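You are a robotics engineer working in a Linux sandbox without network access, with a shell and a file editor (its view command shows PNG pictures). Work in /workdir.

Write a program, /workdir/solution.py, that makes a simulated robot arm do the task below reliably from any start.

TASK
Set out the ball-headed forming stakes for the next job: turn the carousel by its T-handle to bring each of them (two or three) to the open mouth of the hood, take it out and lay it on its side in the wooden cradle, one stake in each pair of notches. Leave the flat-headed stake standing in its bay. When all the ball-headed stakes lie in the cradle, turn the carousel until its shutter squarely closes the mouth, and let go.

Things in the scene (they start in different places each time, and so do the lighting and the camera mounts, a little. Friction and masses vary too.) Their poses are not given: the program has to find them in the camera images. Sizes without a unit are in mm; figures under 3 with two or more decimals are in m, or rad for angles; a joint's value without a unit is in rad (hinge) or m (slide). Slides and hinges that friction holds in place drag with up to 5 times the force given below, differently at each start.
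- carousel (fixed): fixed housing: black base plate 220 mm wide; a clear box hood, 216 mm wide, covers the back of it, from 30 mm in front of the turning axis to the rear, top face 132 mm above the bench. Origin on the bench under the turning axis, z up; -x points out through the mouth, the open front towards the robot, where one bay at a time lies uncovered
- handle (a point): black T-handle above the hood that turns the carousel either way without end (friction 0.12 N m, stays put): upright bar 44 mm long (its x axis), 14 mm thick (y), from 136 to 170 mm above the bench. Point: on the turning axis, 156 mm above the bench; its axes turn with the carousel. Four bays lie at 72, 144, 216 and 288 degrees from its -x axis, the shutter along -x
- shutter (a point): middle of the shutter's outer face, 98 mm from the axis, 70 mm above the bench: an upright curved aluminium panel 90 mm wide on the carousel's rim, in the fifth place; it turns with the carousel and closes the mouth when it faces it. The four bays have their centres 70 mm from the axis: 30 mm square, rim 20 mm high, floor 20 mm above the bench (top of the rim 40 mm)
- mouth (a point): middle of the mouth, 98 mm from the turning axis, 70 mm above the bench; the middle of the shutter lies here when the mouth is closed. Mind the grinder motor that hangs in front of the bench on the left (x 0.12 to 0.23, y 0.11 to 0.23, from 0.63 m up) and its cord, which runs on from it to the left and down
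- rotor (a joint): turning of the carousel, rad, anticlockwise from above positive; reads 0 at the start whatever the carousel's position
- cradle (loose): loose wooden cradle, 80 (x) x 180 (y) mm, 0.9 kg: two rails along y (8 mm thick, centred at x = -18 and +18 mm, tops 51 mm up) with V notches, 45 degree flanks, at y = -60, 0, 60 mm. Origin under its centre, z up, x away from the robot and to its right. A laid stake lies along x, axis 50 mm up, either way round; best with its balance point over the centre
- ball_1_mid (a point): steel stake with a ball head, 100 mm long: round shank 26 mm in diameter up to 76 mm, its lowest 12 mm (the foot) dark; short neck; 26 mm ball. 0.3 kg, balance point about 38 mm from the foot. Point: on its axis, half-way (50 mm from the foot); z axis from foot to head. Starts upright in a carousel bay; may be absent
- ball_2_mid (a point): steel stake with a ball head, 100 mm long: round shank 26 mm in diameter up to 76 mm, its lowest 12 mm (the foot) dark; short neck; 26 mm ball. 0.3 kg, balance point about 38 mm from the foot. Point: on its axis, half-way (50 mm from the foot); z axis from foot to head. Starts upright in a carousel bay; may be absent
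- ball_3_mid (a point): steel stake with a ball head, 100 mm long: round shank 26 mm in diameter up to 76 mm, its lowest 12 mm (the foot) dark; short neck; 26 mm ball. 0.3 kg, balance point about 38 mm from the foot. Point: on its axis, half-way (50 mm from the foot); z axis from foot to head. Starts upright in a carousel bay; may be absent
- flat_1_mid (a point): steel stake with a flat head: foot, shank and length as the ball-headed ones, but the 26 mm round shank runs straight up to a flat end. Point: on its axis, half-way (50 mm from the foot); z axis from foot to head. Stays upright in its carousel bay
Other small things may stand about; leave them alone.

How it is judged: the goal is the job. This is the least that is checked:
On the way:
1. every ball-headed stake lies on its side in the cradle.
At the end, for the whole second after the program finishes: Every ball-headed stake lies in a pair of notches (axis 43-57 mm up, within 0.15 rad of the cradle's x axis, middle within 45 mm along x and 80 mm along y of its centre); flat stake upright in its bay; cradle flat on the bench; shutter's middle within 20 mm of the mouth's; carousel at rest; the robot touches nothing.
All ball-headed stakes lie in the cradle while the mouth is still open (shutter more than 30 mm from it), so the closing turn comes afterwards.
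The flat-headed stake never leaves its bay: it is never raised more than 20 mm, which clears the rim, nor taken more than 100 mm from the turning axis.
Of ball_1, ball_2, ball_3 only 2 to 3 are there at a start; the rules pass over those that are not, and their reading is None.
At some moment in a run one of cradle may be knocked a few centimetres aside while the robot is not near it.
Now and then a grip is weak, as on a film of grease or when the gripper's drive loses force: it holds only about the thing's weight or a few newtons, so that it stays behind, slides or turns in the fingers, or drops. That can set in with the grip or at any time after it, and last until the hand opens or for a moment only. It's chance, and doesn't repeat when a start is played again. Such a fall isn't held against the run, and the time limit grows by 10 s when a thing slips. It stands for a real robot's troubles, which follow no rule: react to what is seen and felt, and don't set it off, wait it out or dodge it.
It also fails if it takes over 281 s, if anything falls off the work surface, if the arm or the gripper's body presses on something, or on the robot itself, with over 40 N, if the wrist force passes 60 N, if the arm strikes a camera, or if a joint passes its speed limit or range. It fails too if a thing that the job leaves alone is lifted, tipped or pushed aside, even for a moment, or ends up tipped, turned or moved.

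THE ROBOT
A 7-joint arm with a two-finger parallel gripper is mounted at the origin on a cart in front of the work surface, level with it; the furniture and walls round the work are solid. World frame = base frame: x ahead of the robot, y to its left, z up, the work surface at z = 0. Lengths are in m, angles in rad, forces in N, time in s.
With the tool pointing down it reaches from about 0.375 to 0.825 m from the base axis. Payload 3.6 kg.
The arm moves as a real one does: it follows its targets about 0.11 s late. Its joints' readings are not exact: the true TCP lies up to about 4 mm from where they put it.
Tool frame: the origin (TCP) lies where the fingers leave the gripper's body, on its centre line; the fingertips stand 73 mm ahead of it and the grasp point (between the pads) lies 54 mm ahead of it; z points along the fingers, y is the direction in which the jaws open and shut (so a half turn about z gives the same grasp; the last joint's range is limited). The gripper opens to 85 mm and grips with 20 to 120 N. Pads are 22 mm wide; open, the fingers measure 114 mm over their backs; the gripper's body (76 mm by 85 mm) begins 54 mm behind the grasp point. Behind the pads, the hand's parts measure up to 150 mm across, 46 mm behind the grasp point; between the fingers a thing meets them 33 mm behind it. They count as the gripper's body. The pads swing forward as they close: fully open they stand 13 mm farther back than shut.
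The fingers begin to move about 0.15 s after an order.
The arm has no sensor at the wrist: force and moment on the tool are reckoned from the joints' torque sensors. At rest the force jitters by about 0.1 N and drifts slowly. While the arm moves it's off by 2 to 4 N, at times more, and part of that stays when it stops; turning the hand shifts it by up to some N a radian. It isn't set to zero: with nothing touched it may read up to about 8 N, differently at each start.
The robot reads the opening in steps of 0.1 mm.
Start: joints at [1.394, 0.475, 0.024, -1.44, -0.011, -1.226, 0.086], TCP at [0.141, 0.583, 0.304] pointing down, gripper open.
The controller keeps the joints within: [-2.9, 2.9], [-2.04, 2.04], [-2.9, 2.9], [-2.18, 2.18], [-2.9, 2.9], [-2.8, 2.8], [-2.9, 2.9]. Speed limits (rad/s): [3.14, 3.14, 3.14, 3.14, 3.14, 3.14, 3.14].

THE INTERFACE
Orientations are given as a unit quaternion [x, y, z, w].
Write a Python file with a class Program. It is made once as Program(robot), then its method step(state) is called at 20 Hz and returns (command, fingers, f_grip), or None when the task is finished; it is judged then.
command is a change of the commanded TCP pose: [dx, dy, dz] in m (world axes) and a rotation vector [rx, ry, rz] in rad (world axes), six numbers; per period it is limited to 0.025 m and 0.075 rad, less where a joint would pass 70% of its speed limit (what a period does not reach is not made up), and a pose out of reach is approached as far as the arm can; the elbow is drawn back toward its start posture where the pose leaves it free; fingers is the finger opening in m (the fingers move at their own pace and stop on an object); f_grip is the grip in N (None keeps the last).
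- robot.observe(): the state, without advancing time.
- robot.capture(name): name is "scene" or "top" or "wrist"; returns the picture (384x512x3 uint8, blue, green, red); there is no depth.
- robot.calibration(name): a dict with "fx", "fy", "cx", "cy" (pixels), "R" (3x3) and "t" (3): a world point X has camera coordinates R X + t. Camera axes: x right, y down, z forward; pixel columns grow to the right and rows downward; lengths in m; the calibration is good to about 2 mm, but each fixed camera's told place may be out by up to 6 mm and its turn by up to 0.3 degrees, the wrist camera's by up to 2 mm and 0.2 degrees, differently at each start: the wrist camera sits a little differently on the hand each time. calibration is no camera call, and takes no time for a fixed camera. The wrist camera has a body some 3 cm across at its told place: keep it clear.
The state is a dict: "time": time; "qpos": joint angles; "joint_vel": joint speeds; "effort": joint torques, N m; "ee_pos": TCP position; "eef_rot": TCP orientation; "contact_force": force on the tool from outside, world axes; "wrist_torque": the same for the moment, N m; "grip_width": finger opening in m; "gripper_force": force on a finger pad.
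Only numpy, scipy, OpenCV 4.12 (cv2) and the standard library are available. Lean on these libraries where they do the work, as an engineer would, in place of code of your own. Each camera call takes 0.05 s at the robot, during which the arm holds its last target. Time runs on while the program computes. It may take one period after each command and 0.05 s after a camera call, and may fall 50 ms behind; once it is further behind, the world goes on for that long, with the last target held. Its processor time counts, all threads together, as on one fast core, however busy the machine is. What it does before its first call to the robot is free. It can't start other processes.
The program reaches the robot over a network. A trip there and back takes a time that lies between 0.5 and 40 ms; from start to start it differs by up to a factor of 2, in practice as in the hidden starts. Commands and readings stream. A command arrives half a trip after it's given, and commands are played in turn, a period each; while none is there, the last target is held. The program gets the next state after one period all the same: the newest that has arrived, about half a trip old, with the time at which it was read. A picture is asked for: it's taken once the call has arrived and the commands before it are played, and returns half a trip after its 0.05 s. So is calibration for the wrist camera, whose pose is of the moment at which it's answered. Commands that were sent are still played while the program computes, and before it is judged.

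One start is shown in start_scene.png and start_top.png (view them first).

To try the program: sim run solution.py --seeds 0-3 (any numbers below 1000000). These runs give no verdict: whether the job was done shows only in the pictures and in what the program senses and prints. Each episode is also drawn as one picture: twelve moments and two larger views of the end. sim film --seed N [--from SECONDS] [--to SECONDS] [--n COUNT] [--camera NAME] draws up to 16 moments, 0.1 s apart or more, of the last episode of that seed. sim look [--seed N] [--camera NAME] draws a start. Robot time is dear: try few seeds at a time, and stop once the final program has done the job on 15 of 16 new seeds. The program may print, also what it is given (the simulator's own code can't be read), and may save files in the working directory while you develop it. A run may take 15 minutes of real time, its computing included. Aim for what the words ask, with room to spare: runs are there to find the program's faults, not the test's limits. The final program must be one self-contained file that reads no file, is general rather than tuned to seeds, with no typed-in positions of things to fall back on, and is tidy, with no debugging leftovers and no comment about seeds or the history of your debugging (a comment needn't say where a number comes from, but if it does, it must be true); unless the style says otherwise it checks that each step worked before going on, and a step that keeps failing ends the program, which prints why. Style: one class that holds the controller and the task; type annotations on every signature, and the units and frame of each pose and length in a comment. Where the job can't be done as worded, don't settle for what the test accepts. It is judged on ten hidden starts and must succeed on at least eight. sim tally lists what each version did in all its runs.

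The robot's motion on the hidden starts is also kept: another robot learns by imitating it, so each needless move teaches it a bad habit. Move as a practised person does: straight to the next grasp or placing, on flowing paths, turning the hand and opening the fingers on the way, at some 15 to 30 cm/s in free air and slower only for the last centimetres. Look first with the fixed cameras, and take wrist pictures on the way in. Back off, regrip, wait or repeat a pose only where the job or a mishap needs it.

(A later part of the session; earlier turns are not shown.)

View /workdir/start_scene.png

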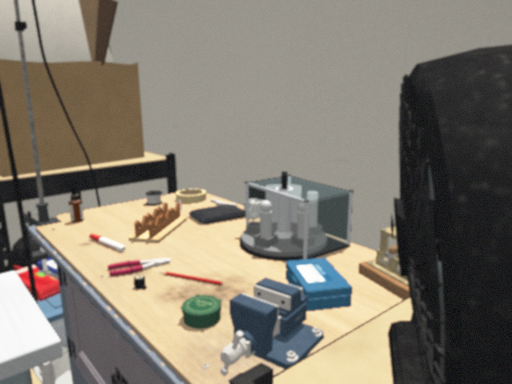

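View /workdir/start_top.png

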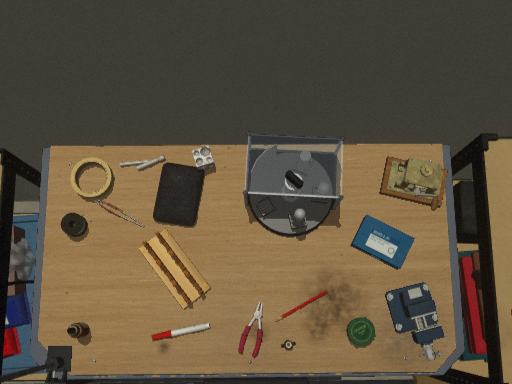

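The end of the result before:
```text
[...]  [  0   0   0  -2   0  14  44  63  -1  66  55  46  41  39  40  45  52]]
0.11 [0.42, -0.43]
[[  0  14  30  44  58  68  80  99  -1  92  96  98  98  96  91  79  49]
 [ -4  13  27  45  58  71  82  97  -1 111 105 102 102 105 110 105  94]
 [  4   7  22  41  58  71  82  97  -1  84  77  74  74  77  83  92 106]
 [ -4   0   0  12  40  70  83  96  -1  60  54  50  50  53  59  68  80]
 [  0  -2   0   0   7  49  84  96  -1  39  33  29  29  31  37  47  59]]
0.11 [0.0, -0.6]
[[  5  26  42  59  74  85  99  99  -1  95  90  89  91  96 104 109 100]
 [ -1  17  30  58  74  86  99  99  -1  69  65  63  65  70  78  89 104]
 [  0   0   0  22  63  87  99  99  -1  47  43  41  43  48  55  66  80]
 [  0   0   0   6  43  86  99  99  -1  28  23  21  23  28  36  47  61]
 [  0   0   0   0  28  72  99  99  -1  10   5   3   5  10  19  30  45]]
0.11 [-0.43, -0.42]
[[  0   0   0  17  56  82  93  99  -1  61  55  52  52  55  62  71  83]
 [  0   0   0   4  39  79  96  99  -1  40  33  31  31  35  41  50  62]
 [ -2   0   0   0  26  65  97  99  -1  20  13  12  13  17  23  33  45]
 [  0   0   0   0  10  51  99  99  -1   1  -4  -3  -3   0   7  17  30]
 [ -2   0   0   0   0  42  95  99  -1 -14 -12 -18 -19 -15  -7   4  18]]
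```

```bash
cd /workdir && export OMP_NUM_THREADS=1; python3 dev/peaks.py 0 1 2 3 4; cat > dev/v19.py <<'E'
from fake import *
Pr=solution.Program(None);ims=[]
for s in sys.argv[1:]:
    L,P=loadrun(s)
    for p in P:
        if p['by']=='_lay' and p['name']=='wrist':
            v=mkview(p);pose,sc=Pr._fit_cradle(v,p['cradle'],.015);print(s,p['t'],p['cradle'],pose,sc);im=p['im'].copy()
            r=Pr._rail_map(v);im[r>.5,2]=255
            ys=[-.085,*[y+d for y in(-.06,0,.06) for d in(-.0184,0,.0184)],.085];zs=[.05,*[.05,.0316,.05]*3,.05]
            for q,c in((p['cradle'],(255,0,0)),(pose,(0,255,0))):
              for x in(-.022,.014): cv2.polylines(im,[np.int32(Pr._project(v,Pr._place(q,np.c_[[x]*11,ys,zs])))],False,c)
            ims.append(im)
cv2.imwrite('pics/ma.png',grid(ims,4))
E
python3 dev/v19.py 0 2 3 4
```

View /workdir/pics/ma.png

```text
0 _move:7N@5.9 _turn:15N@8.4 _take:4N@9.8 _lay:7N@17.1 _turn:11N@24.4 _take:4N@27.2 _lay:8N@27.6 _turn:11N@35.8 _take:7N@37.5 _lay:19N@45.7 _turn:22N@48.9 _move:4N@52.3 :0N@52.7 grinder [0.013 0.003] [5.2, 24.1] lim 0.19
1 _move:5N@4.3 _turn:22N@9.0 _take:3N@12.2 _lay:8N@12.9 _turn:26N@21.2 _take:5N@26.8 _lay:10N@27.4 _turn:19N@36.1 _take:5N@39.8 _lay:9N@41.5 _turn:19N@52.0 _move:3N@52.4 :0N@52.8 grinder [0.013 0.014] [5.2, 51.6] lim 0.0
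2 _move:5N@0.6 _turn:12N@8.8 _take:4N@13.7 _lay:16N@20.2 _turn:11N@23.1 _take:3N@27.8 _lay:10N@35.1 _turn:16N@41.1 _take:3N@43.4 _lay:13N@49.8 _turn:21N@53.0 _move:3N@56.4 :0N@56.8 grinder [0.013 0.022] [5.2, 40.8] lim 0.28
3 _move:3N@4.8 _turn:21N@10.1 _take:3N@13.4 _lay:16N@21.0 _turn:13N@25.8 _take:4N@29.7 _lay:12N@34.9 _turn:9N@40.0 _move:2N@43.2 :0N@43.9 grinder [0.013 0.009] [5.2, 39.6] lim 0.22
4 _move:4N@1.6 _turn:14N@8.7 _take:5N@11.0 _lay:7N@17.5 _turn:13N@22.6 _take:5N@23.1 _lay:9N@25.9 _turn:22N@34.4 _move:3N@38.1 :0N@38.1 grinder [0.013 0.015] [5.2, 36.9] lim 0.17
0 16.1083 [ 0.4978  0.1514 -0.8725] [ 0.4948  0.1484 -0.86  ] 0.649499773979187
0 31.3167 [ 0.497   0.1498 -0.8525] [ 0.498   0.1498 -0.865 ] 0.5095399618148804
0 44.5333 [ 0.4905  0.1428 -0.8687] [ 0.4993  0.1503 -0.8612] 0.39493614435195923
2 18.825 [ 0.4861  0.1703 -0.94  ] [ 0.4869  0.1696 -0.94  ] 0.6205576062202454
2 33.7833 [ 0.4914  0.1729 -0.94  ] [ 0.4877  0.1688 -0.9437] 0.4830409288406372
2 48.4417 [ 0.4879  0.1676 -0.9437] [ 0.5003  0.1628 -0.955 ] 0.31740862131118774
3 19.5667 [ 0.4804  0.1745 -0.8237] [ 0.4774  0.1735 -0.8237] 0.6179354190826416
3 33.725 [ 0.479   0.1732 -0.82  ] [ 0.4779  0.1735 -0.8237] 0.5000664591789246
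4 16.775 [ 0.5     0.16   -0.8075] [ 0.492   0.157  -0.7975] 0.4525758922100067
4 29.8417 [ 0.492  0.157 -0.81 ] [ 0.4915  0.1567 -0.8025] 0.37145930528640747
```

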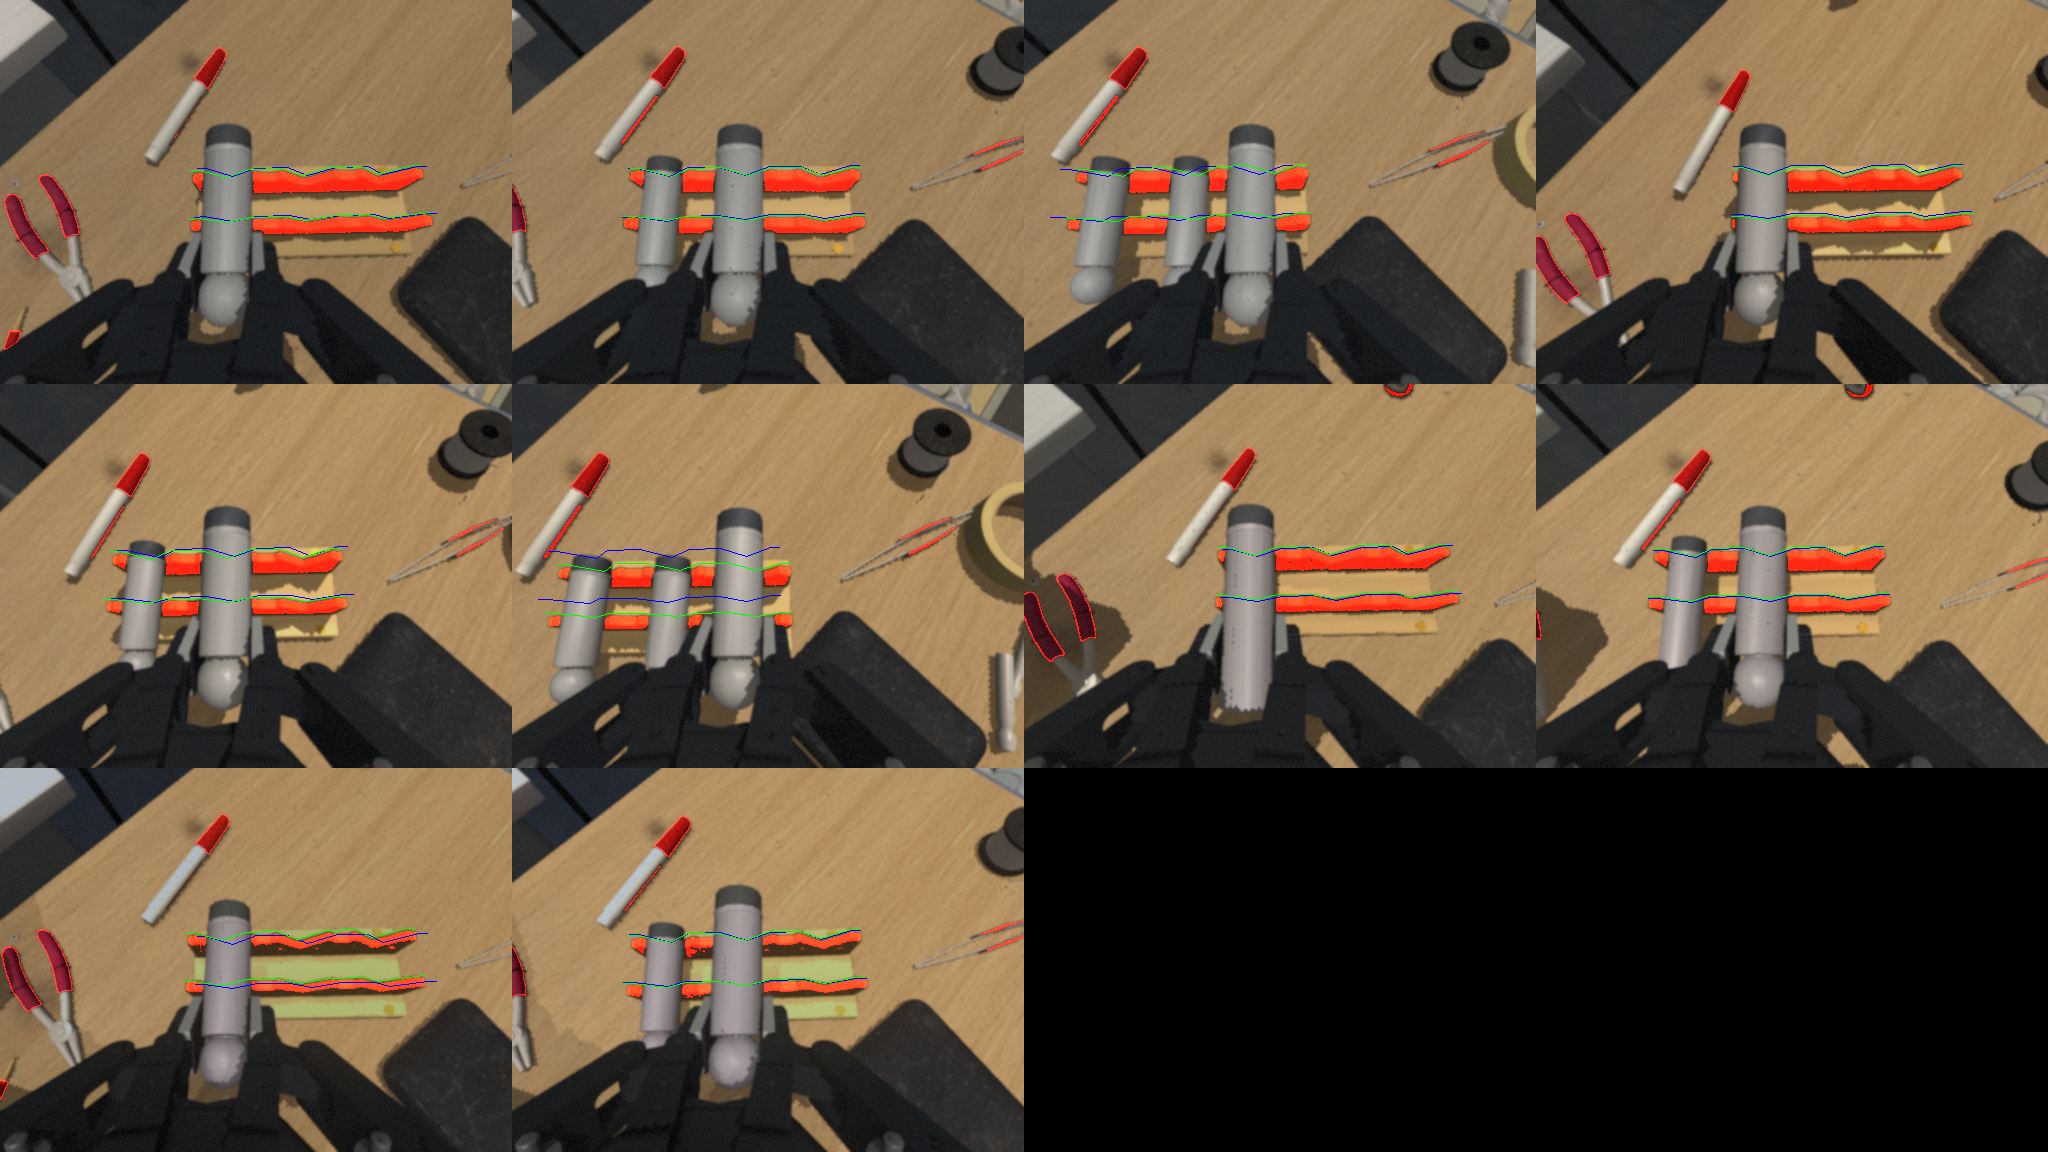

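```bash
cd /workdir && cp solution.py dev/v1.py && cat > dev/mk.py <<'EOF'
old=open('dev/v1.py').read()
def between(a,b): return old[old.index(a):old.index(b)]
head='''"""Lays the ball-headed stakes of the carousel in the cradle and closes the shutter.

Lengths are in m, angles in rad, forces in N, times in s. "World" is the robot's base frame.
  hand pose   [x, y, z, spin, lean_x, lean_y], world: the grasp point; the heading of the tool's
              x axis (the camera's side), not wrapped, so that it follows the last joint; and the
              angle by which the wrist leans from the vertical towards +x and +y.
  bench pose  [x, y, yaw], world: a thing's origin on the bench and the heading of its x axis.
              A lying stake has its origin under its middle and its x axis along its length.
"""
import itertools
from typing import Any, Callable, Generator, Optional, Sequence

import cv2
import numpy as np
from scipy.interpolate import BSpline
from scipy.spatial.transform import Rotation
from scipy.special import expit, softmax

Array = np.ndarray
View = dict[str, Any]  # a camera's calibration with its picture and the maps made from it
Motion = Generator[Array, None, Any]  # yields one command a period

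# Robot
PERIOD = 0.05  # s
GRASP_AHEAD = 0.054  # m, TCP to grasp point along tool z
SPEED, CREEP = 0.29, 0.06  # m/s, in free air and on the last centimetres
SPIN_RATE, TURN_RATE = 1.42, 1.1  # rad/s, in free air and with the handle
ACCELERATION, CORNERING = 0.55, 1.2  # m/s^2, along and across the path
SPIN_LIMIT = 2.68  # rad, spin of the upright hand that the last joint allows with a margin
CRASH_FORCE = 30.0  # N
OPENING = 0.042  # m, of the fingers on their way to a stake or the handle
FINGER_ROW = 245  # the open fingers hide the wrist picture from this row down
ATTEMPTS = 5  # for each stake

# Carousel (its own frame)
BAY_RADIUS, BAY_PITCH = 0.070, 2 * np.pi / 5  # m, rad
SHUTTER, BAYS = 0, (1, 2, 3, 4)  # places, anticlockwise
HANDLE_HEIGHT = 0.162  # m, grasp point above the bench
# Where a place is brought, in rad anticlockwise from the middle of the mouth: (least, aim, most).
# The hand comes from the right, so bay 4 goes further to take the shutter out of its way.
STOPS = {0: (-0.1, 0.0, 0.1), 1: (-0.05, 0.1, 0.45), 2: (-0.05, 0.1, 0.45),
         3: (-0.05, 0.1, 0.45), 4: (0.3, 0.42, 0.54)}

# Stake (m along its axis from the foot)
RADIUS, SHANK, BALL_CENTRE, LENGTH, BALANCE = 0.013, 0.076, 0.087, 0.100, 0.038
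FLOOR = 0.020  # m, foot above the bench in a bay
HOLD, FOOT_HOLD = 0.070, 0.009  # where the tool's axis crosses it, the wrist at the head or the foot
HOLD_AHEAD = 0.005  # m, that crossing ahead of the grasp point along tool z
HOLD_ANGLE = np.radians(55)  # between the tool's axis and the stake's
LYING_LEAN = np.pi / 2 - HOLD_ANGLE  # rad, of the wrist when the held stake is level
SIDE_ANGLE = 0.72  # rad, approach right of the carousel's front; straight on is inside the reach

# Cradle (its own frame)
NOTCHES = (-0.06, 0.0, 0.06)  # m along y
LAID_HEIGHT = 0.050  # m, axis of a laid stake
LAID_HOLD = 0.040  # m along x: the fingers just clear the rail, the balance point is 8 mm off centre

'''
head+=between('# Hand poses that lead','class Program')
task='''class Program:
    """Controller and task. Motions are generators that yield one command a period."""

    def __init__(self, robot: Any) -> None:
        self.robot = robot
        self.job = self._job()
        self.state: dict[str, Any] = {}
        self.pose = np.zeros(6)  # commanded hand pose
        self.speed = 0.0  # m/s along the commanded path
        self.opening, self.grip = 0.085, 60.0  # m, N
        self.held: Optional[float] = None  # m, the fingers' width on what they hold
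        self.far_end = HOLD  # m, from the fingers to the held stake's end that points away
        self.lens: dict[str, Any] = {}  # the wrist camera's calibration
        self.mount = np.eye(4)  # wrist camera to tool frame, m
        self.steel_at_start = np.zeros(0, bool)  # mask of the top picture
        self.carousel = np.zeros(3)  # bench pose of the rotor; the shutter lies along its -x
        self.hood_yaw = 0.0  # rad, world
        self.cradle = np.zeros(3)  # bench pose
        self.evidence = np.zeros((5, 2))  # log odds for each place: a stake; its head is a ball
        self.taken: set[int] = set()  # bays
        self.filled: list[float] = []  # notches, m along the cradle's y
        self.handle_solid = np.vstack([
            self._grid([-0.022, 0.022], [-0.004, 0.004], [0.138, 0.168]),
            self._grid([-0.019, 0.019], [-0.007, 0.007], [0.136, 0.170])])  # m, rotor frame

    def step(self, state: dict[str, Any]) -> Optional[tuple[Array, float, float]]:
        self.state = state
        try:
            return next(self.job), self.opening, self.grip
        except StopIteration:
            return None
        except RuntimeError as error:
            self._report(f"stopped: {error}")
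            return None

    def _report(self, message: str) -> None:
        print(f"{self.state['time']:.1f} s: {message}")

    # ------------------------------------------------------------------ plan

    def _job(self) -> Motion:
        self._survey()
        lookout = np.r_[self.carousel[:2] + [-0.04, -0.05], 0.27, -1.5, -0.2, -0.45]
        yield from self._move(*ROUND_THE_GRINDER, lookout, arrive=CREEP)
        self._look_at_carousel(0.015, 0.2)
        for _ in range(30):
            place, spin, turn = self._plan()
            if turn and self._over_handle() and abs(spin - self.pose[3]) < 0.8:
                yield from self._turn(spin, turn, check=place == SHUTTER)
            elif turn:
                yield from self._reach_handle(spin)
            elif place != SHUTTER:
                yield from self._set_out(place)
            else:
                self._report(f"done: {len(self.filled)} stakes laid, the mouth is closed")
                return
        raise RuntimeError("the carousel does not get to where it is needed")

    def _ball_chances(self) -> Array:
        """For each place the chance of a ball-headed stake: one bay is flat, one may be empty."""
        there, ball = self.evidence.T
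        layouts = [(flat, empty) for flat in BAYS for empty in (SHUTTER, *BAYS) if empty != flat]
        balls = np.array([[place not in (SHUTTER, *layout) for place in range(5)] for layout in layouts])
        return softmax(balls @ np.minimum(ball, 0)
                       + [min(-ball[flat], 0) - there[empty] for flat, empty in layouts]) @ balls

    def _plan(self) -> tuple[int, float, float]:
        """First step of the order with the least turning: place, spin to grip at, turn (rad)."""
        chances = self._ball_chances()
        left = [bay for bay in BAYS if bay not in self.taken and chances[bay] > 0.02]
        best = (np.inf, (SHUTTER, 0.0, 0.0))
        for order in itertools.permutations(left):
            total = 30 * (1 - chances[order[0]]) if order else 0.0  # doubtful bays come last
            rotor, spin, steps = self.carousel[2], self.pose[3], []
            for place in (*order, SHUTTER):
                cost, grip_spin, turn = self._best_turn(place, rotor, spin)
                steps.append((place, grip_spin, turn))
                rotor, spin, total = rotor + turn, self.cradle[2] + np.pi, total + cost
            best = min(best, (total, steps[0]))
        return best[1]

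    def _best_turn(self, place: int, rotor: float, spin: float) -> tuple[float, float, float]:
        """Cost, spin to grip at and turn that bring a place to the mouth (all angles rad, world)."""
        least, aim, most = STOPS[place]
        offset = self._wrap(rotor + place * BAY_PITCH - self.hood_yaw)
        onward = 0.0 if place == SHUTTER else 1.0
        take_spin = self._approach_heading() - np.pi
        if least <= offset <= most:
            return onward * abs(spin - take_spin), spin, 0.0
        short = self._wrap(aim - offset)
        turns = [(0.0, short), (0.0, short - np.copysign(2 * np.pi, short)),
                 (10.0, float(np.clip(short, -2.0, 2.0)))]  # the last needs a second grip
        options = []
        for (cost, turn), grip in itertools.product(turns, self._wrap(rotor) + np.pi * np.arange(-1, 2)):
            if max(abs(grip), abs(grip + turn)) < SPIN_LIMIT:
                clockwise = max(spin, grip) - min(grip, grip + turn)  # swings the elbow to the grinder
                cost += 1.5 + 1.3 * (abs(grip - spin) + abs(turn)) + 3 * max(0.0, clockwise - 3.2)
                options.append((cost + onward * abs(grip + turn - take_spin), grip, turn))
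        return min(options)

    # ---------------------------------------------------------------- handle

    def _over_handle(self) -> bool:
        return bool(np.linalg.norm(self.pose[:2] - self.carousel[:2]) < 0.03)

    def _reach_handle(self, spin: float) -> Motion:
        """Brings the hand at `spin` (rad, world) to just above the handle and looks at it."""
        start, hold = self.pose, np.r_[self.carousel[:2], HANDLE_HEIGHT, spin, 0.0, 0.0]
        # The wrist leans out and to the right while it is high: that keeps the elbow off the motor.
        via = [self._shifted(hold, up=0.075, lean=(0.2, -0.2))]
        if self._over_handle():
            via[:0] = [np.r_[start[:2], via[0][2], start[3:]]]
        elif start[2] < 0.2:
            via[:0] = [self._shifted(start, back=0.05, up=0.015),
                       np.r_[(start + 0.35 * (hold - start))[:2], 0.23,
                             start[3] + 0.4 * (spin - start[3]), 0.4, -0.45]]
        self.opening = OPENING
        yield from self._move(*via, self._shifted(hold, up=0.035, lean=(0.12, -0.12)), arrive=CREEP)
        self._look_at_carousel(0.006, 0.3)

    def _turn(self, spin: float, turn: float, check: bool) -> Motion:
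        """Grips the handle at `spin`, turns it by `turn` (rad, world) and lets go.

        With `check`, or if the bar prised the fingers apart, the hand rises and looks at the result.
        """
        yield from self._move(np.r_[self.carousel[:2], HANDLE_HEIGHT, spin, 0.0, 0.0])
        yield from self._wait(2)
        free = self.state["contact_force"].copy()
        yield from self._close(80.0)
        yielded = np.zeros(6)  # m, world: how far the hand has given way to the turning axis
        path = self._timed([self.pose, self.pose + [0, 0, 0, turn, 0, 0]], 0.0, SPEED, TURN_RATE)
        for pose in (*path, *[path[-1]] * 3):
            slipped = not 0.009 < self.state["grip_width"] < 0.018
            if slipped:
                self._report("the handle is not firm in the fingers")
                break
            push = (self.state["contact_force"] - free)[:2]
            yielded[:2] += 1.5e-5 * push * max(0.0, 1 - 3.0 / (np.linalg.norm(push) + 1e-6))
            yield self._command(pose + yielded)
        self.carousel[2] += self.pose[3] - spin
        yield from self._open()
        if check or slipped:
            yield from self._move(self._shifted(self.pose, up=0.04, lean=(0.12, -0.12)))
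            self._look_at_carousel(0.006, 0.8 if slipped else 0.2)

    # ---------------------------------------------------------------- stakes

    def _set_out(self, bay: int) -> Motion:
        """Moves the stake of the bay at the mouth to the cradle, if it proves to have a ball head."""
        yield from self._reach_bay(bay)
        centre, self.evidence[bay] = self._look_at_bay(bay)
        if self.evidence[bay].min() < 0:
            self._report(f"bay {bay} has no ball-headed stake")
            return
        self.taken.add(bay)
        self.evidence[bay] = 100.0
        yield from self._grasp(self._standing_hold(centre, FLOOR), HOLD)
        for _ in range(ATTEMPTS):
            if self.held and (yield from self._lay()):
                return
            if self.held:
                self._report("the stake has shifted in the fingers")
                yield from self._put_down()
            if not self.held and (yield from self._fetch(bay)):
                return
        raise RuntimeError("a stake keeps getting away")

    def _approach_heading(self) -> float:
        """World heading (rad) in which the fingers point when they take a standing stake."""
        return (self.hood_yaw + np.arctan2(self.carousel[1], self.carousel[0])) / 2 + SIDE_ANGLE

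    def _standing_hold(self, centre: Array, floor: float) -> Array:
        """Hand pose on a stake that stands at `centre` (m, world xy), `floor` (m) above the bench."""
        heading = self._approach_heading()
        pose = np.r_[centre, floor + HOLD, heading - np.pi, -HOLD_ANGLE * self._unit(heading)]
        return self._shifted(pose, back=HOLD_AHEAD)

    def _lying_hold(self, point: Array, heading: float, lean: float = LYING_LEAN) -> Array:
        """Hand pose on a level stake at `point` (m, world), leaning `lean` towards `heading` (rad)."""
        return self._shifted(np.r_[point, heading + np.pi, lean * self._unit(heading)], back=HOLD_AHEAD)

    def _reach_bay(self, bay: int) -> Motion:
        """Brings the open fingers to just before the stake in the bay at the mouth."""
        start, hold = self.pose, self._standing_hold(self._bay_centre(bay), FLOOR)
        near, spin = self._shifted(hold, back=0.04, up=0.02), hold[3] - start[3]
        via = [self._shifted(near, back=0.02, up=0.015)]
        if abs(spin) > 0.3 or start[2] > 0.155:
            via[:0] = [np.r_[hold[:3] + [-0.04, -0.06, 0.10], start[3] + 0.8 * spin, -0.2, -0.85]]
        if self._over_handle():
            via[:0] = [np.r_[start[:2], HANDLE_HEIGHT + 0.045, start[3], 0.1, -0.15],
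                       np.r_[start[:2] - 0.01, HANDLE_HEIGHT + 0.06, start[3] + 0.25 * spin, 0.0, -0.5]]
        self.opening = OPENING
        yield from self._move(*via, near, arrive=CREEP)

    def _grasp(self, hold: Array, far_end: float) -> Motion:
        """Closes the fingers on a stake at the hand pose `hold`, `far_end` (m) from its far end."""
        yield from self._move(hold, top=0.12)
        yield from self._close(100.0)
        width = self.state["grip_width"]
        self.held, self.far_end = width if 0.018 < width < 0.030 else None, far_end

    def _lay(self) -> Motion:
        """Lays the held stake in the next pair of notches; returns whether it lies there."""
        notch = next(y for y in NOTCHES if y not in self.filled)
        start, goal = self.pose, self._lay_pose(notch)
        lifted, spin = self._shifted(start, up=0.04), goal[3] - start[3]
        near = self._shifted(goal, up=0.075)
        via = [self._shifted(lifted, up=0.06)]
        if start[3] < 0:  # the stake stands, and the hand has most of a turn to make
            midway = np.r_[start[:2] + [-0.07, 0.04], 0.19, start[3] + 0.3 * spin, -0.2, -0.8]
            via = [self._shifted(lifted, back=0.04, up=0.01), midway,
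                   np.r_[0.6 * goal[:2] + 0.4 * midway[:2], 0.18, start[3] + 0.8 * spin, 0.25, -0.65]]
        if not (yield from self._move(lifted, *via, self._shifted(near, back=0.015, up=0.01), near,
                                      arrive=CREEP)):
            return False
        view = self._view("wrist")
        if not self._shows_stake(view, *self._stake_in_hand(view), 0.012):
            return False
        self.cradle = self._track_cradle(view, self.cradle)
        goal = self._lay_pose(notch)
        if not (yield from self._move(self._shifted(goal, up=0.035), self._shifted(goal, up=0.008),
                                      top=0.18, arrive=0.025)):
            return False
        yield from self._feel_down(goal[2] - 0.008)
        yield from self._open()
        laid = self._laid_pose(notch, LAID_HOLD + LENGTH / 2 - self.far_end)
        if not self._shows_stake(self._view("wrist"), laid, LAID_HEIGHT, 0.02):
            self._report("the stake does not lie in its notches")
            return False
        self.filled.append(notch)
        return True

    def _lay_pose(self, notch: float) -> Array:
        """Hand pose that holds the stake in the notches at `notch` (m along the cradle's y)."""
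        return self._lying_hold(np.r_[self._laid_pose(notch, LAID_HOLD)[:2], LAID_HEIGHT], self.cradle[2])

    def _laid_pose(self, notch: float, along: float) -> Array:
        """Bench pose at the point (`along`, `notch`) (m, cradle frame), turned as the cradle is."""
        return np.r_[self._place(self.cradle, np.array([[along, notch, 0.0]]))[0, :2], self.cradle[2]]

    # --------------------------------------------------------------- mishaps

    def _put_down(self) -> Motion:
        """Draws a stake that hangs askew down along the bench until it lies, and grips it anew."""
        heading = -np.pi / 2  # the strip in front of the carousel, towards the right, is free
        start = np.r_[self.carousel[0] - 0.19, (self.carousel[1] + self.cradle[1]) / 2 - 0.03, 0.105]
        above = self._lying_hold(start, heading)
        if not (yield from self._move(self._shifted(above, up=0.03), above)):
            return
        self.held, self.grip = None, 20.0
        yield from self._wait(4)
        free = self.state["contact_force"][2]
        for _ in range(70):
            if self.pose[2] < RADIUS + 0.014:
                break
            sink = np.clip(1 - (self.state["contact_force"][2] - free) / 10, -1, 1)
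            yield self._command(self.pose + 0.035 * PERIOD * np.r_[self._unit(heading), -sink, 0, 0, 0])
        yield from self._open()
        yield from self._pick_up(np.r_[self.pose[:2] - 0.025 * self._unit(heading), heading])

    def _fetch(self, bay: int) -> Motion:
        """Finds a stake that got away and grips it; returns True if it fell into a free notch."""
        self._report("the stake is not in the fingers")
        self.opening = OPENING
        at_bay = np.linalg.norm(self.pose[:2] - self._bay_centre(bay)) < 0.05 and self.pose[3] < 0
        if at_bay:
            yield from self._reach_bay(bay)
        else:  # out of the top camera's way
            aside = np.r_[self.carousel[:2] + [-0.14, -0.06], 0.18, np.clip(self.pose[3], -2, 2), 0, -0.7]
            yield from self._move(self._shifted(self.pose, back=0.04, up=max(0, 0.15 - self.pose[2])), aside)
        stray = yield from self._find_stray()
        if stray is None:
            if not at_bay:
                yield from self._reach_bay(bay)
            centre, odds = self._look_at_bay(bay)
            if odds.min() < 0:
                raise RuntimeError("the stake that got away is nowhere to be seen")
            yield from self._grasp(self._standing_hold(centre, FLOOR), HOLD)
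        elif len(stray) == 2:
            yield from self._pick_up_standing(stray)
        else:
            return (yield from self._pick_up(stray))
        return False

    def _pick_up_standing(self, centre: Array) -> Motion:
        """Grips a stake that stands on the bench near `centre` (m, world xy)."""
        near = self._shifted(self._standing_hold(centre, 0.0), back=0.05, up=0.02)
        yield from self._move(self._shifted(near, back=0.02, up=0.07), near)
        pose, score = self._fit_steel(self._view("wrist"), np.r_[centre, 0.0],
                                      self._rings(RADIUS, [0.0, BALL_CENTRE]), [0.021, 0.021, 0.0])
        if score > 0.3:
            yield from self._grasp(self._standing_hold(pose[:2], 0.0), HOLD)

    def _pick_up(self, pose: Array) -> Motion:
        """Grips a stake that lies near the bench pose; returns True if it lies in a free notch."""
        heading, lean = self._pick_stance(pose)
        near = self._lying_hold(np.r_[pose[:2] + 0.025 * self._unit(heading), 0.10], heading, lean)
        via = [self._shifted(near, up=0.07)] if self.pose[2] > 0.1 else []
        yield from self._move(*via, near)
        yield from self._wait(3)
        view, pose = self._view("wrist"), np.r_[pose[:2], heading]
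        score, height, pose = max(
            ((score, height, seen) for height in (RADIUS, 0.025, 0.037, LAID_HEIGHT, 0.064)
             for seen, score in [self._fit_steel(view, pose, self._lying(height), [0.03, 0.03, 0.3])]),
            key=lambda fit: fit[0])
        if score < 0.3:
            return False
        ends = np.array([[x, 0.0, height] for x in (0.044, 0.031, -0.044, -0.031)])
        shades = self._sample(view, view["grey"], self._place(pose[None], ends))[0] + 4
        at_foot = shades[0] / shades[1] < shades[2] / shades[3]  # the foot is dark
        balance = pose[:2] + (1 if at_foot else -1) * (LENGTH / 2 - BALANCE) * self._unit(pose[2])
        for notch in set(NOTCHES) - set(self.filled):
            if (height == LAID_HEIGHT and abs(np.sin(pose[2] - self.cradle[2])) < 0.08
                    and np.linalg.norm(balance - self._laid_pose(notch, 0.0)[:2]) < 0.015):
                self.filled.append(notch)
                return True
        far_end = LENGTH - FOOT_HOLD if at_foot else HOLD
        point = np.r_[pose[:2] + (far_end - LENGTH / 2) * self._unit(pose[2]), height + 0.005]
        hold = self._lying_hold(point, min(pose[2], -0.3), lean)
        yield from self._move(self._shifted(hold, up=0.04), self._shifted(hold, up=0.012), top=0.15, arrive=0.025)
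        yield from self._feel_down(hold[2])
        yield from self._grasp(self._shifted(self.pose, up=0.001), far_end)
        return False

    def _pick_stance(self, pose: Array) -> tuple[float, float]:
        """Heading and lean (rad, world) of the wrist for a stake that lies at the bench pose."""
        heading = pose[2] % np.pi - np.pi  # the end on the right, away from the grinder
        for lean in np.linspace(LYING_LEAN, -0.2, 9):
            reach = np.sin(lean) * self._unit(heading)
            hand, wrist = pose[:2] + 0.02 * self._unit(heading) + 0.13 * reach, pose[:2] + 0.3 * reach
            if np.linalg.norm(wrist) > 0.43 and np.linalg.norm(hand - self.carousel[:2]) > 0.17:
                return min(heading, -0.3), lean
        return min(heading, -0.3), 0.0

'''
motion=between('    # ---------------------------------------------------------------- motion','    # ------------------------------------------------------------ perception')
a=motion.index('    def _move(');b=motion.index('    def _timed(')
motion=motion[:a]+'''    def _move(self, *via: Array, top: float = SPEED, arrive: float = 0.0) -> Motion:
        """Follows the spline that the hand poses `via` span; `top` and `arrive` are in m/s.

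        Brakes and returns False if the fingers lose the stake they hold.
        """
        free, trail = self.state["contact_force"].copy(), [self.pose]
        for pose in self._timed([self.pose, *via], arrive, top, SPIN_RATE):
            if np.linalg.norm(self.state["contact_force"] - free) > CRASH_FORCE:
                for earlier in trail[:-9:-1]:
                    yield self._command(earlier)
                raise RuntimeError("the arm ran into something")
            if self.held and self.state["grip_width"] < self.held - 0.006:
                self.held, self.speed, stride = None, 0.0, pose - self.pose
                for share in (0.8, 0.6, 0.4, 0.2):
                    yield self._command(self.pose + share * stride)
                return False
            trail.append(pose)
            yield self._command(pose)
        self.speed = arrive
        return True

    def _feel_down(self, lowest: float) -> Motion:
        """Lowers the hand until it meets something, at most to the height `lowest` (m, world)."""
        free = self.state["contact_force"][2]
        while self.pose[2] > lowest and self.state["contact_force"][2] - free < 4.0:
            yield self._command(self._shifted(self.pose, up=-0.02 * PERIOD))
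        self.speed = 0.0

'''+motion[b:]
a=motion.index('    def _open(');b=motion.index('    def _measured_pose(')
motion=motion[:a]+'''    def _open(self) -> Motion:
        """Opens the fingers and waits until they have let go."""
        clear = min(self.state["grip_width"] + 0.007, OPENING - 0.003)
        self.opening, self.held = OPENING, None
        for _ in range(30):
            yield from self._wait(1)
            if self.state["grip_width"] > clear:
                return
        raise RuntimeError("the fingers do not open")

'''+motion[b:]
perc='''    # ---------------------------------------------------- seeing the carousel

    def _survey(self) -> None:
        """Finds the carousel, its contents and the cradle with the fixed cameras."""
        self.pose, self.lens = self._measured_pose(), self.robot.calibration("wrist")
        to_tool = Rotation.from_quat(self.state["eef_rot"]).as_matrix().T
        self.mount[:3, :3] = to_tool @ self.lens["R"].T
        self.mount[:3, 3] = to_tool @ (self._eye(self.lens) - self.state["ee_pos"])
        top, scene = self._view("top"), self._view("scene")
        self.steel_at_start = self._steel(top)
        self._find_carousel(top)
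        self._weigh_bays(top)
        self._align(scene)
        self._weigh_bays(scene, 0.4)
        self._find_cradle(top)

    def _find_carousel(self, top: View) -> None:
        """The carousel is a grey disc in the wood's colour; on it lies the dark bar of the handle."""
'''+between('        wood = cv2.GaussianBlur(np.clip(self._tint(top, 0)','        self.carousel = max((handle')+'''        self.carousel = max((handle, handle + [0, 0, np.pi]),
                            key=lambda pose: self._layout_score(top, pose))

    def _layout_score(self, view: View, rotor: Array) -> float:
        """How well the shutter's rim and the stakes show for a bench pose of the rotor."""
        rim = self._arc(0.097, 0.44, 0.12)
        tangents = np.gradient(self._project(view, self._place(rotor, rim)), axis=0)
        normals = tangents[:, ::-1] * [1, -1] / np.linalg.norm(tangents, axis=1, keepdims=True)
        poses = rotor + self._grid([-0.002, 0.0, 0.002], [-0.002, 0.0, 0.002], [0.0])
        shutter = self._edges(view, poses, rim, normals).mean(axis=1).max()
        return 8 * shutter + sum(self._match_heads(view, rotor, bay)[1][0] for bay in BAYS)

    def _look_at_carousel(self, reach: float, swing: float) -> None:
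        """Corrects the rotor's pose by up to `reach` (m) and `swing` (rad) with a wrist picture."""
        view = self._view("wrist")
        self.carousel, score = self._fit_handle(view, self.carousel, reach, swing)
        if score < 0.5:
            raise RuntimeError("the handle is not where it was")
        self._weigh_bays(view)

    def _look_at_bay(self, bay: int) -> tuple[Array, Array]:
        """Centre (m, world xy) of the stake at the mouth and its log odds, by a close wrist picture."""
        view = self._view("wrist")
        self._weigh_bays(view)
        centre, odds = self._match_heads(view, self.carousel, bay)
        return centre, 4 * (odds + 1)  # no view is as clear, and a stake is expected

'''+between('    def _bay_centre(','    def _fit_handle(')+'''    def _fit_handle(self, view: View, pose: Array, reach: float, swing: float) -> tuple[Array, float]:
        """Bench pose of the handle within `reach` (m) and `swing` (rad) of `pose`, and its score."""
        return self._fit_outline(view, view["gradient"], pose, self.handle_solid, [reach, reach, swing])

'''+between('    def _align(','    def _fit_layout(')+'''    def _weigh_bays(self, view: View, trust: float = 1.0) -> None:
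        for bay in set(BAYS) - self.taken:
            there, ball = np.clip(self._match_heads(view, self.carousel, bay)[1], -3, 3)
            self.evidence[bay] += trust * there, trust * ball * expit(2 * there)

    def _match_heads(self, view: View, rotor: Array, bay: int) -> tuple[Array, Array]:
        """Centre (m, world xy) of a bay's stake, and log odds that it is there and has a ball head.

        The place of the head is resampled upright at 1 mm a pixel and matched with both kinds.
        """
        slack = 7  # mm that the head may lie off its place
        head = np.r_[self._bay_centre(bay, rotor), FLOOR + BALL_CENTRE]
        sight = self._eye(view) - head
        pixel = 1000 * np.linalg.norm(sight) / view["fx"]  # mm at the head
        sight /= np.linalg.norm(sight)
        right = np.array([-sight[1], sight[0], 0.0]) / np.hypot(*sight[:2])
        u, v = np.meshgrid(np.arange(-17 - slack, 18 + slack), np.arange(18 + slack, -32 - slack, -1))
        points = head + (u[..., None] * right + v[..., None] * np.cross(sight, right)) / 1000
        grey = self._sample(view, view["grey"], points)
        seen = (grey > 28) & ~self._hidden(view, rotor, bay, points)
        if seen[slack + 5:slack + 32, slack + 4:-slack - 4].mean() < 0.75:
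            return head[:2], np.zeros(2)
        slope = self._slope(np.sqrt(grey + 4), 0.7)
        slope *= seen / np.hypot(np.abs(slope), 0.025 / max(pixel, 0.7))
        u, v = u[slack:-slack, slack:-slack], v[slack:-slack, slack:-slack]
        blur, scores = max(0.8, 1.2 * pixel), []
        for flat in (False, True):
            parts = self._draw_head(u, v, sight[2], flat)
            edges = [self._slope(part, blur) for part in parts]
            lines = sum(edge ** 2 / (np.abs(edge) + 1e-6) for edge in edges)  # squared: of either sign
            inner = cv2.GaussianBlur(parts[-1], (0, 0), blur) > 0.99
            if flat:  # its top is evenly lit, whereas a ball grows lighter towards its middle
                shading = self._correlate((0.4 - np.abs(slope) ** 2) * seen, inner)
            else:
                shading = self._correlate(slope, inner * (1j * (v - 2) - u) / (np.hypot(u, v - 2) + 2))
            scores.append(self._correlate(slope ** 2, lines) / np.abs(lines).sum()
                          + SHADING * shading / (inner.sum() + 20))
        ball, flat = scores[0].max(), scores[1].max()
        shift = (scores[0].max(axis=0).argmax() - slack) / 1000
        # From above the two outlines are alike, and the ball's pattern scores higher on either head.
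        return (head + shift * right)[:2], np.array([K1 * (max(ball, flat) - B1),
                                                     K2 * (ball - flat - B2 * sight[2] ** 2)])

    @staticmethod
    def _draw_head(u: Array, v: Array, rise: float, flat: bool) -> list[Array]:
        """Masks of a stake's side, end face and ball at `u`, `v` (mm right of and above the ball's
        centre), seen from a direction whose upward component is `rise`."""
        radius, level = 1000 * RADIUS, 1000 * np.sqrt(1 - rise ** 2)
        end = level * ((LENGTH if flat else SHANK) - BALL_CENTRE)
        bulge = rise * np.sqrt(np.maximum(radius ** 2 - u ** 2, 0))
        within, below, above, face, ball = np.clip(0.5 + np.array(
            [radius - np.abs(u), end - v, v + level * BALL_CENTRE + bulge, bulge - np.abs(v - end),
             radius - np.hypot(u, v)]), 0, 1)
        parts = [within * below * above * (1 - face), within * face]
        return parts if flat else [part * (1 - ball) for part in parts] + [ball]

    def _hidden(self, view: View, rotor: Array, bay: int, points: Array) -> Array:
        """Which world points (m) at a bay lie behind the handle, shutter, other stakes or fingers."""
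        others = [other for other in BAYS if other != bay and other not in self.taken]
        posts = np.array(  # upright cylinders: x, y, radius, top (m, world)
            [(*rotor[:2], 0.016, 0.136)]
            + [(*rotor[:2] + x * self._unit(rotor[2]), 0.008, 0.170) for x in (-0.015, 0.0, 0.015)]
            + [(*point[:2], 0.008, 0.120) for point in self._place(rotor, self._arc(0.097, 0.42, 0.0, 7))]
            + [(*self._bay_centre(other, rotor), RADIUS, FLOOR + LENGTH) for other in others])
        coarse = points[::3, ::3, None]
        rays, offsets = self._eye(view) - coarse, posts[:, :2] - coarse[..., :2]
        nearest = (offsets * rays[..., :2]).sum(axis=-1) / (rays[..., :2] ** 2).sum(axis=-1)
        nearest = np.clip(nearest, 0, np.maximum(0, (posts[:, 3] - coarse[..., 2]) / rays[..., 2]))
        hidden = (np.linalg.norm(offsets - nearest[..., None] * rays[..., :2], axis=-1) < posts[:, 2]).any(axis=-1)
        hidden = cv2.resize(np.uint8(hidden), points.shape[1::-1]) > 0
        return hidden | (self._project(view, points)[..., 1] > view["last_row"])

    # ------------------------------------- seeing the cradle and loose stakes

'''+between('    def _rail_map(','    def _find_cradle(')+'''    def _rail_lines(self, view: View, rails: Array) -> Callable[[Array], Array]:
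        """Rough score of the cradle's bench poses in a map of rails."""
        ys = np.linspace(-0.08, 0.08, 13)
        round_about = np.vstack([self._grid([-0.036, 0.0, 0.036], ys[::3], [0.04]),
                                 self._grid([-0.018, 0.018], [-0.11, -0.097, 0.097, 0.11], [0.04])])
        return self._contrast(view, cv2.blur(rails, (3, 3)), self._grid([-0.018, 0.018], ys, [0.04]),
                              round_about)

    def _find_cradle(self, top: View) -> None:
        """Finds the empty cradle anywhere within reach."""
        rails = self._rail_map(top)
        spots = self._lift(top, 2.0 * np.argwhere(rails[::2, ::2] > 0.5)[:, ::-1], 0.04)[:, :2]
        spots = spots[self._within_reach(spots)]
        spots = spots[::len(spots) // 500 + 1]
        poses = np.vstack([np.c_[spots + 0.018 * self._unit(yaw), np.full(len(spots), yaw)]
                           for yaw in np.arange(-2.3, 0.8, 0.12)])
        self.cradle = self._track_cradle(top, poses[self._rail_lines(top, rails)(poses).argmax()])

    def _track_cradle(self, view: View, pose: Array) -> Array:
        """Bench pose of the cradle, which may have been knocked some centimetres from `pose`."""
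        rails = self._rail_map(view)
        pose, _ = self._search(self._rail_lines(view, rails), pose, [0.06, 0.06, 0.35], [0.005, 0.005, 0.07], 0)
        ys = [-0.085, *[y + d for y in NOTCHES for d in (-0.0184, 0.0, 0.0184)], 0.085, 0.085, -0.085]
        zs = [0.050, *[0.050, 0.0316, 0.050] * 3, 0.050, 0.010, 0.010]
        faces = [np.c_[np.full(13, x), ys, zs] for x in np.outer([-1, 1], np.linspace(0.015, 0.021, 4)).ravel()]
        span, step = np.array([0.012, 0.012, 0.05]), np.array([0.004, 0.004, 0.05])
'''+between('        for width in (11, 5)','        return pose, score / 2')+'''        if score < 0.4:
            raise RuntimeError("the cradle is not to be seen")
        return pose

    def _stake_in_hand(self, view: View) -> tuple[Array, float]:
        """Bench pose and height (m, world) that the held stake should have in a wrist picture."""
        tool = np.linalg.inv(self.mount) @ np.array(
            [(self.far_end - LENGTH / 2) * np.sin(HOLD_ANGLE), 0.0,
             (self.far_end - LENGTH / 2) * np.cos(HOLD_ANGLE) + GRASP_AHEAD + HOLD_AHEAD, 1.0])
        middle = view["R"].T @ tool[:3] + self._eye(view)
        return np.r_[middle[:2], self.pose[3] - np.pi], middle[2]

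    def _shows_stake(self, view: View, pose: Array, height: float, slide: float) -> bool:
        """Whether a level stake lies at the bench pose and `height` (m), give or take `slide` (m)."""
        seen, score = self._fit_steel(view, pose, self._lying(height), [0.021, 0.021, 0.1])
        along, across = np.abs(self._place(np.array([0, 0, -pose[2]]), np.array([seen - pose]))[0, :2])
        return bool(score > 0.3 and along < slide and across < 0.008)

    def _fit_steel(self, view: View, pose: Array, solid: Array, span: Sequence[float]) -> tuple[Array, float]:
        """Bench pose, within `span` (m, m, rad) of `pose`, of a grey solid before wood, and its score."""
        slope = 25 * self._slope(np.minimum(self._tint(view, 0), 0.6), 1.0)
        return self._fit_outline(view, cv2.merge([slope.real, slope.imag]), pose, solid, span)

    def _lying(self, height: float) -> Array:
        """Points (m, its frame) that span a lying stake whose axis is `height` (m) above the bench."""
        ends = np.vstack([self._rings(RADIUS, [-0.047, 0.047]), self._rings(0.009, [-LENGTH / 2, LENGTH / 2])])
        return ends[:, ::-1] + [0.0, 0.0, height]

    def _steel(self, view: View) -> Array:
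        """Mask of what is grey and not black."""
        tint = self._tint(view, 0)
        wood = np.median(tint[(tint > 0.25) & (view["grey"] > 90)])
        return (np.abs(tint - wood + 0.65) < 0.3) & (view["grey"] > 45)

    def _find_stray(self) -> Motion:
        """Bench pose of a stake that lies where none lay, or world xy (m) of one that stands, or None.

        Looks from the top until the stake has stopped rolling.
        """
        last = None
        for _ in range(12):
            top = self._view("top")
            new = np.uint8(self._steel(top) & ~self.steel_at_start)
            for notch in self.filled:
                laid = self._place(self._laid_pose(notch, 0.015), self._grid([-0.065, 0.065], [-0.02, 0.02], [0.05]))
                cv2.fillConvexPoly(new, cv2.convexHull(np.int32(self._project(top, laid))), 0)
            count, labels = cv2.connectedComponents(cv2.morphologyEx(new, cv2.MORPH_OPEN, np.ones((4, 4))))
            found = []
            for label in range(1, count):
                spots = self._lift(top, np.argwhere(labels == label)[:, ::-1], 0.02)[:, :2]
                centre, sides, angle = cv2.minAreaRect(np.float32(spots))
                if 0.014 < min(sides) < 0.04 and max(sides) < 0.125 and self._within_reach(np.array(centre)):
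                    found.append((max(sides), *centre, np.radians(angle) + (sides[0] < sides[1]) * np.pi / 2))
            if not found:
                return None
            length, *pose = max(found)
            if last is not None and np.linalg.norm(np.subtract(pose, last)[:2]) < 0.004:
                break
            last = pose
            yield from self._wait(4)
        return np.array(pose if length > 0.06 else pose[:2])

'''
helpers=old[old.index('    # ------------------------------------------------------- picture helpers'):]
a=helpers.index('    def _view(');b=helpers.index('    @staticmethod\n    def _tint')
helpers=helpers[:a]+'''    def _view(self, name: str) -> View:
        """Takes a picture. The wrist camera's pose comes from the arm's just before and after."""
        before = self.robot.observe()
        picture = cv2.GaussianBlur(np.float32(self.robot.capture(name)), (0, 0), 0.8)
        if name == "wrist":
            states, weights = (before, self.robot.observe()), (0.75, 0.25)
            tool = Rotation.from_quat([state["eef_rot"] for state in states]).mean(weights).as_matrix()
            eye = np.dot(weights, [state["ee_pos"] for state in states]) + tool @ self.mount[:3, 3]
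            to_camera = (tool @ self.mount[:3, :3]).T
            view = dict(self.lens, R=to_camera, t=-to_camera @ eye, last_row=FINGER_ROW)
        else:
            view = dict(self.robot.calibration(name), last_row=len(picture))
        grey = cv2.cvtColor(picture, cv2.COLOR_BGR2GRAY)
        root = np.sqrt(grey + 4)  # evens out the noise between light and shade
        gradient = cv2.merge([cv2.Scharr(root, -1, 1, 0), cv2.Scharr(root, -1, 0, 1)]) / 32
        return dict(view, picture=picture, grey=grey, gradient=gradient)

    @staticmethod
    def _eye(view: View) -> Array:
        """The camera's place (m, world)."""
        return -view["R"].T @ view["t"]

    @staticmethod
    def _slope(image: Array, blur: float) -> Array:
        """Gradient, as a complex number, of a map smoothed over `blur` pixels."""
        smooth = cv2.GaussianBlur(np.float32(image), (0, 0), blur)
        return (cv2.Scharr(smooth, -1, 1, 0) + 1j * cv2.Scharr(smooth, -1, 0, 1)) / 32

    @staticmethod
    def _correlate(image: Array, pattern: Array) -> Array:
        """Sum of the dot products of a complex map and a pattern, for each shift of the pattern."""
        image, pattern = (np.float32(np.dstack([np.real(a), np.imag(a)])) for a in (image, pattern))
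        return cv2.matchTemplate(image, pattern, cv2.TM_CCORR)

'''+helpers[b:]
helpers=helpers.replace('''    @staticmethod
    def _lift(view: View,''','''    def _lift(self, view: View,''').replace('''        centre = -view["R"].T @ view["t"]
        return centre + rays * (height - centre[2]) / rays[:, 2:]''','''        return self._eye(view) + rays * (height - self._eye(view)[2]) / rays[:, 2:]''')
helpers=helpers.replace('''    def _search(''','''    def _fit_outline(self, view: View, gradient: Array, pose: Array, solid: Array,
                     span: Sequence[float]) -> tuple[Array, float]:
        """Bench pose within `span` (m, m, rad) at which a map rises out of a solid, and its score."""
        step = np.array([0.0015, 0.0015, 0.05])
        for _ in range(2):
            points, normals = self._outline(view, pose, solid)
            pose, score = self._search(
                lambda poses: np.tanh((self._sample(view, gradient, self._place(poses, points))
                                       * normals).sum(axis=2)).mean(axis=1), pose, span, step, 1)
            span, step = np.minimum(span, step), step / 2
        return pose, score

    def _search(''').replace('tuple[Array, Array, float]:\n        """Silhouette of a convex solid: points (m, its frame), outward normals, spacing (pixels)."""','tuple[Array, Array]:\n        """Silhouette of a convex solid at a bench pose: points (m, its frame) and outward normals."""').replace('keepdims=True)), along[-1] / count)','keepdims=True)))')
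helpers=helpers.replace('''    @staticmethod
    def _unit(''','''    @staticmethod
    def _within_reach(spots: Array) -> Array:
        """Which spots (m, world xy) lie in front of the robot where the hand can get to."""
        return (np.linalg.norm(spots, axis=-1) < 0.8) & (spots[..., 0] > 0.3)

    @staticmethod
    def _unit(''')
perc=perc.replace('points, normals, _ = self._outline','points, normals = self._outline')
open('solution.py','w').write(head.replace('ATTEMPTS = 5','SHADING,K1,B1,K2,B2=.45,15,.3,16,.23\nATTEMPTS = 5')+task+motion+perc+helpers)
EOF
python3 dev/mk.py; wc -l solution.py; export OMP_NUM_THREADS=1; cat > dev/cls6.py <<'E'
from cls import *
from scipy.optimize import minimize
import time
np.set_printoptions(precision=2)
D=dataset()
def mouth(d): return d['kind']=='close' and -.1<Pr._wrap(d['car'][2]+d['b']*2*np.pi/5-d['hood'])<.55
kind=np.array(['mouth' if mouth(d) else d['kind'] for d in D]);lab=np.array([d['lab'] for d in D])
for sh in map(float,sys.argv[1:]):
    solution.SHADING,solution.K1,solution.B1,solution.K2,solution.B2=sh,1,0,1,0;O=[];S=[];t=time.time()
    for d in D:
        Pr.taken=d['taken'];d['v']['last_row']=384 if d['kind'] in('top','scene') else 245;O.append(Pr._match_heads(d['v'],d['car'],d['b'])[1]);e=Pr._eye(d['v'])-np.r_[Pr._bay_centre(d['b'],d['car']),.107];S.append(e[2]/np.linalg.norm(e))
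    print('ms',(time.time()-t)/len(D)*1e3)
    O=np.array(O);S=np.array(S);ok=O[:,0]!=0;lg=lambda l,a,b:np.logaddexp(0,-l[a&ok]).mean()+np.logaddexp(0,l[b&ok]).mean()
    f1=lambda p:p[0]*(O[:,0]-p[1]);f2=lambda p:p[0]*(O[:,1]-p[1]*S**2-p[2])
    r1=minimize(lambda p:lg(f1(p),lab!='E',lab=='E'),[10,.3]);r2=minimize(lambda p:lg(f2(p),lab=='B',lab=='F'),[10,.2,0]);print(sh,r1.fun,r1.x,r2.fun,r2.x);l1,l2=f1(r1.x),f2(r2.x)
    for k in('top','scene','out','above','close','mouth'):
        m=(kind==k)&ok;print('   ',k,'B',np.sort(l2[m&(lab=='B')])[:3],'F',np.sort(l2[m&(lab=='F')])[::-1][:3],'| S',np.sort(l1[m&(lab!='E')])[:3],'E',np.sort(l1[m&(lab=='E')])[::-1][:3])
E
python3 dev/cls6.py .3 .45 .6 .8
```

```text
901 solution.py
ms 3.550174832344055
0.3 0.4535115871575007 [16.28  0.43] 0.5044523286406807 [19.66  0.3  -0.08]
    top B [1.15 1.78 1.87] F [-0.36 -0.49 -1.14] | S [-0.63  0.19  0.33] E [-2.33 -2.5  -3.2 ]
    scene B [-6.72 -0.55 -0.43] F [2.18 1.35 1.27] | S [-2.19 -1.33 -0.24] E [ 2.08  0.99 -2.56]
    out B [-0.77  0.31  1.05] F [-1.34 -3.76 -5.92] | S [-1.21 -0.62  0.32] E [-4.04 -4.87]
    above B [-4.03 -0.71 -0.02] F [-0.39 -2.06 -3.01] | S [-3.33 -0.72 -0.56] E [ 0.2   0.1  -0.46]
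    close B [-2.25 -1.37  2.88] F [-1.52 -1.99 -2.68] | S [-2.26 -1.19  0.33] E [ 2.5  -0.83 -1.45]
    mouth B [0.86 1.54 2.36] F [-8.78 -9.75] | S [1.22 2.32 2.71] E []
ms 3.4213324387868247
0.45 0.4237128379916566 [16.02  0.46] 0.4266659248979374 [17.48  0.33 -0.03]
    top B [1.91 2.05 2.52] F [-0.78 -0.98 -1.19] | S [-0.96  0.61  1.13] E [-2.25 -2.41 -2.91]
    scene B [-6.04 -1.01 -0.36] F [1.87 1.32 0.76] | S [-2.54 -1.39 -0.62] E [ 1.67  0.59 -2.9 ]
    out B [0.51 0.6  1.46] F [-1.12 -3.15 -6.5 ] | S [-1.74 -0.05  1.15] E [-4.43 -4.86]
    above B [-3.65 -0.73 -0.44] F [-0.85 -3.   -3.4 ] | S [-4.37 -1.28 -0.84] E [ 0.37  0.28 -0.49]
    close B [-2.4  -1.34  2.75] F [-1.71 -1.78 -2.92] | S [-2.6  -1.55 -0.06] E [ 1.7  -1.54 -1.86]
    mouth B [1.26 2.24 2.8 ] F [-7.67 -8.47] | S [1.84 2.73 3.28] E []
ms 3.4234851598739624
0.6 0.40323433799316877 [15.88  0.48] 0.3930430425104178 [15.44  0.36  0.03]
    top B [2.21 2.42 2.7 ] F [-1.03 -1.14 -1.2 ] | S [-1.18  1.    1.02] E [-2.18 -2.37 -2.59]
    scene B [-5.43 -1.04 -0.16] F [1.68 1.24 0.41] | S [-2.92 -0.78 -0.34] E [ 1.33  0.18 -3.04]
    out B [0.76 1.48 1.57] F [-0.71 -2.67 -6.95] | S [-1.78  0.48  1.04] E [-4.84 -4.92]
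    above B [-3.31 -1.07 -0.79] F [-1.26 -3.54 -3.78] | S [-4.52 -2.11 -0.97] E [ 0.5   0.43 -0.54]
    close B [-2.5  -1.28  2.49] F [-1.62 -1.85 -3.05] | S [-2.98 -1.95 -0.46] E [ 0.89 -2.27 -2.27]
    mouth B [1.63 3.07 3.19] F [-6.68 -7.34] | S [2.79 2.83 3.16] E []
ms 3.585308790206909
0.8 0.42196781080578616 [14.38  0.52] 0.376920187617539 [13.37  0.41  0.12]
    top B [2.28 2.73 2.82] F [-1.02 -1.05 -1.11] | S [-1.33  0.8   1.18] E [-2.   -2.07 -2.21]
    scene B [-4.84 -0.9  -0.27] F [1.46 1.12 0.01] | S [-2.09 -0.79 -0.1 ] E [ 2.06 -0.41 -2.91]
    out B [0.86 1.42 2.12] F [-0.31 -2.3  -6.5 ] | S [-1.77  0.62  0.98] E [-4.56 -4.66]
    above B [-3.06 -1.83 -0.99] F [-1.65 -3.8  -4.69] | S [-4.08 -3.02 -1.13] E [ 0.54  0.49 -0.46]
    close B [-2.64 -1.15  2.27] F [-1.48 -1.76 -3.04] | S [-3.28 -2.34 -0.99] E [-0.23 -2.04 -2.66]
    mouth B [2.51 3.88 3.99] F [-5.72 -6.23] | S [1.05 1.51 3.61] E []
```

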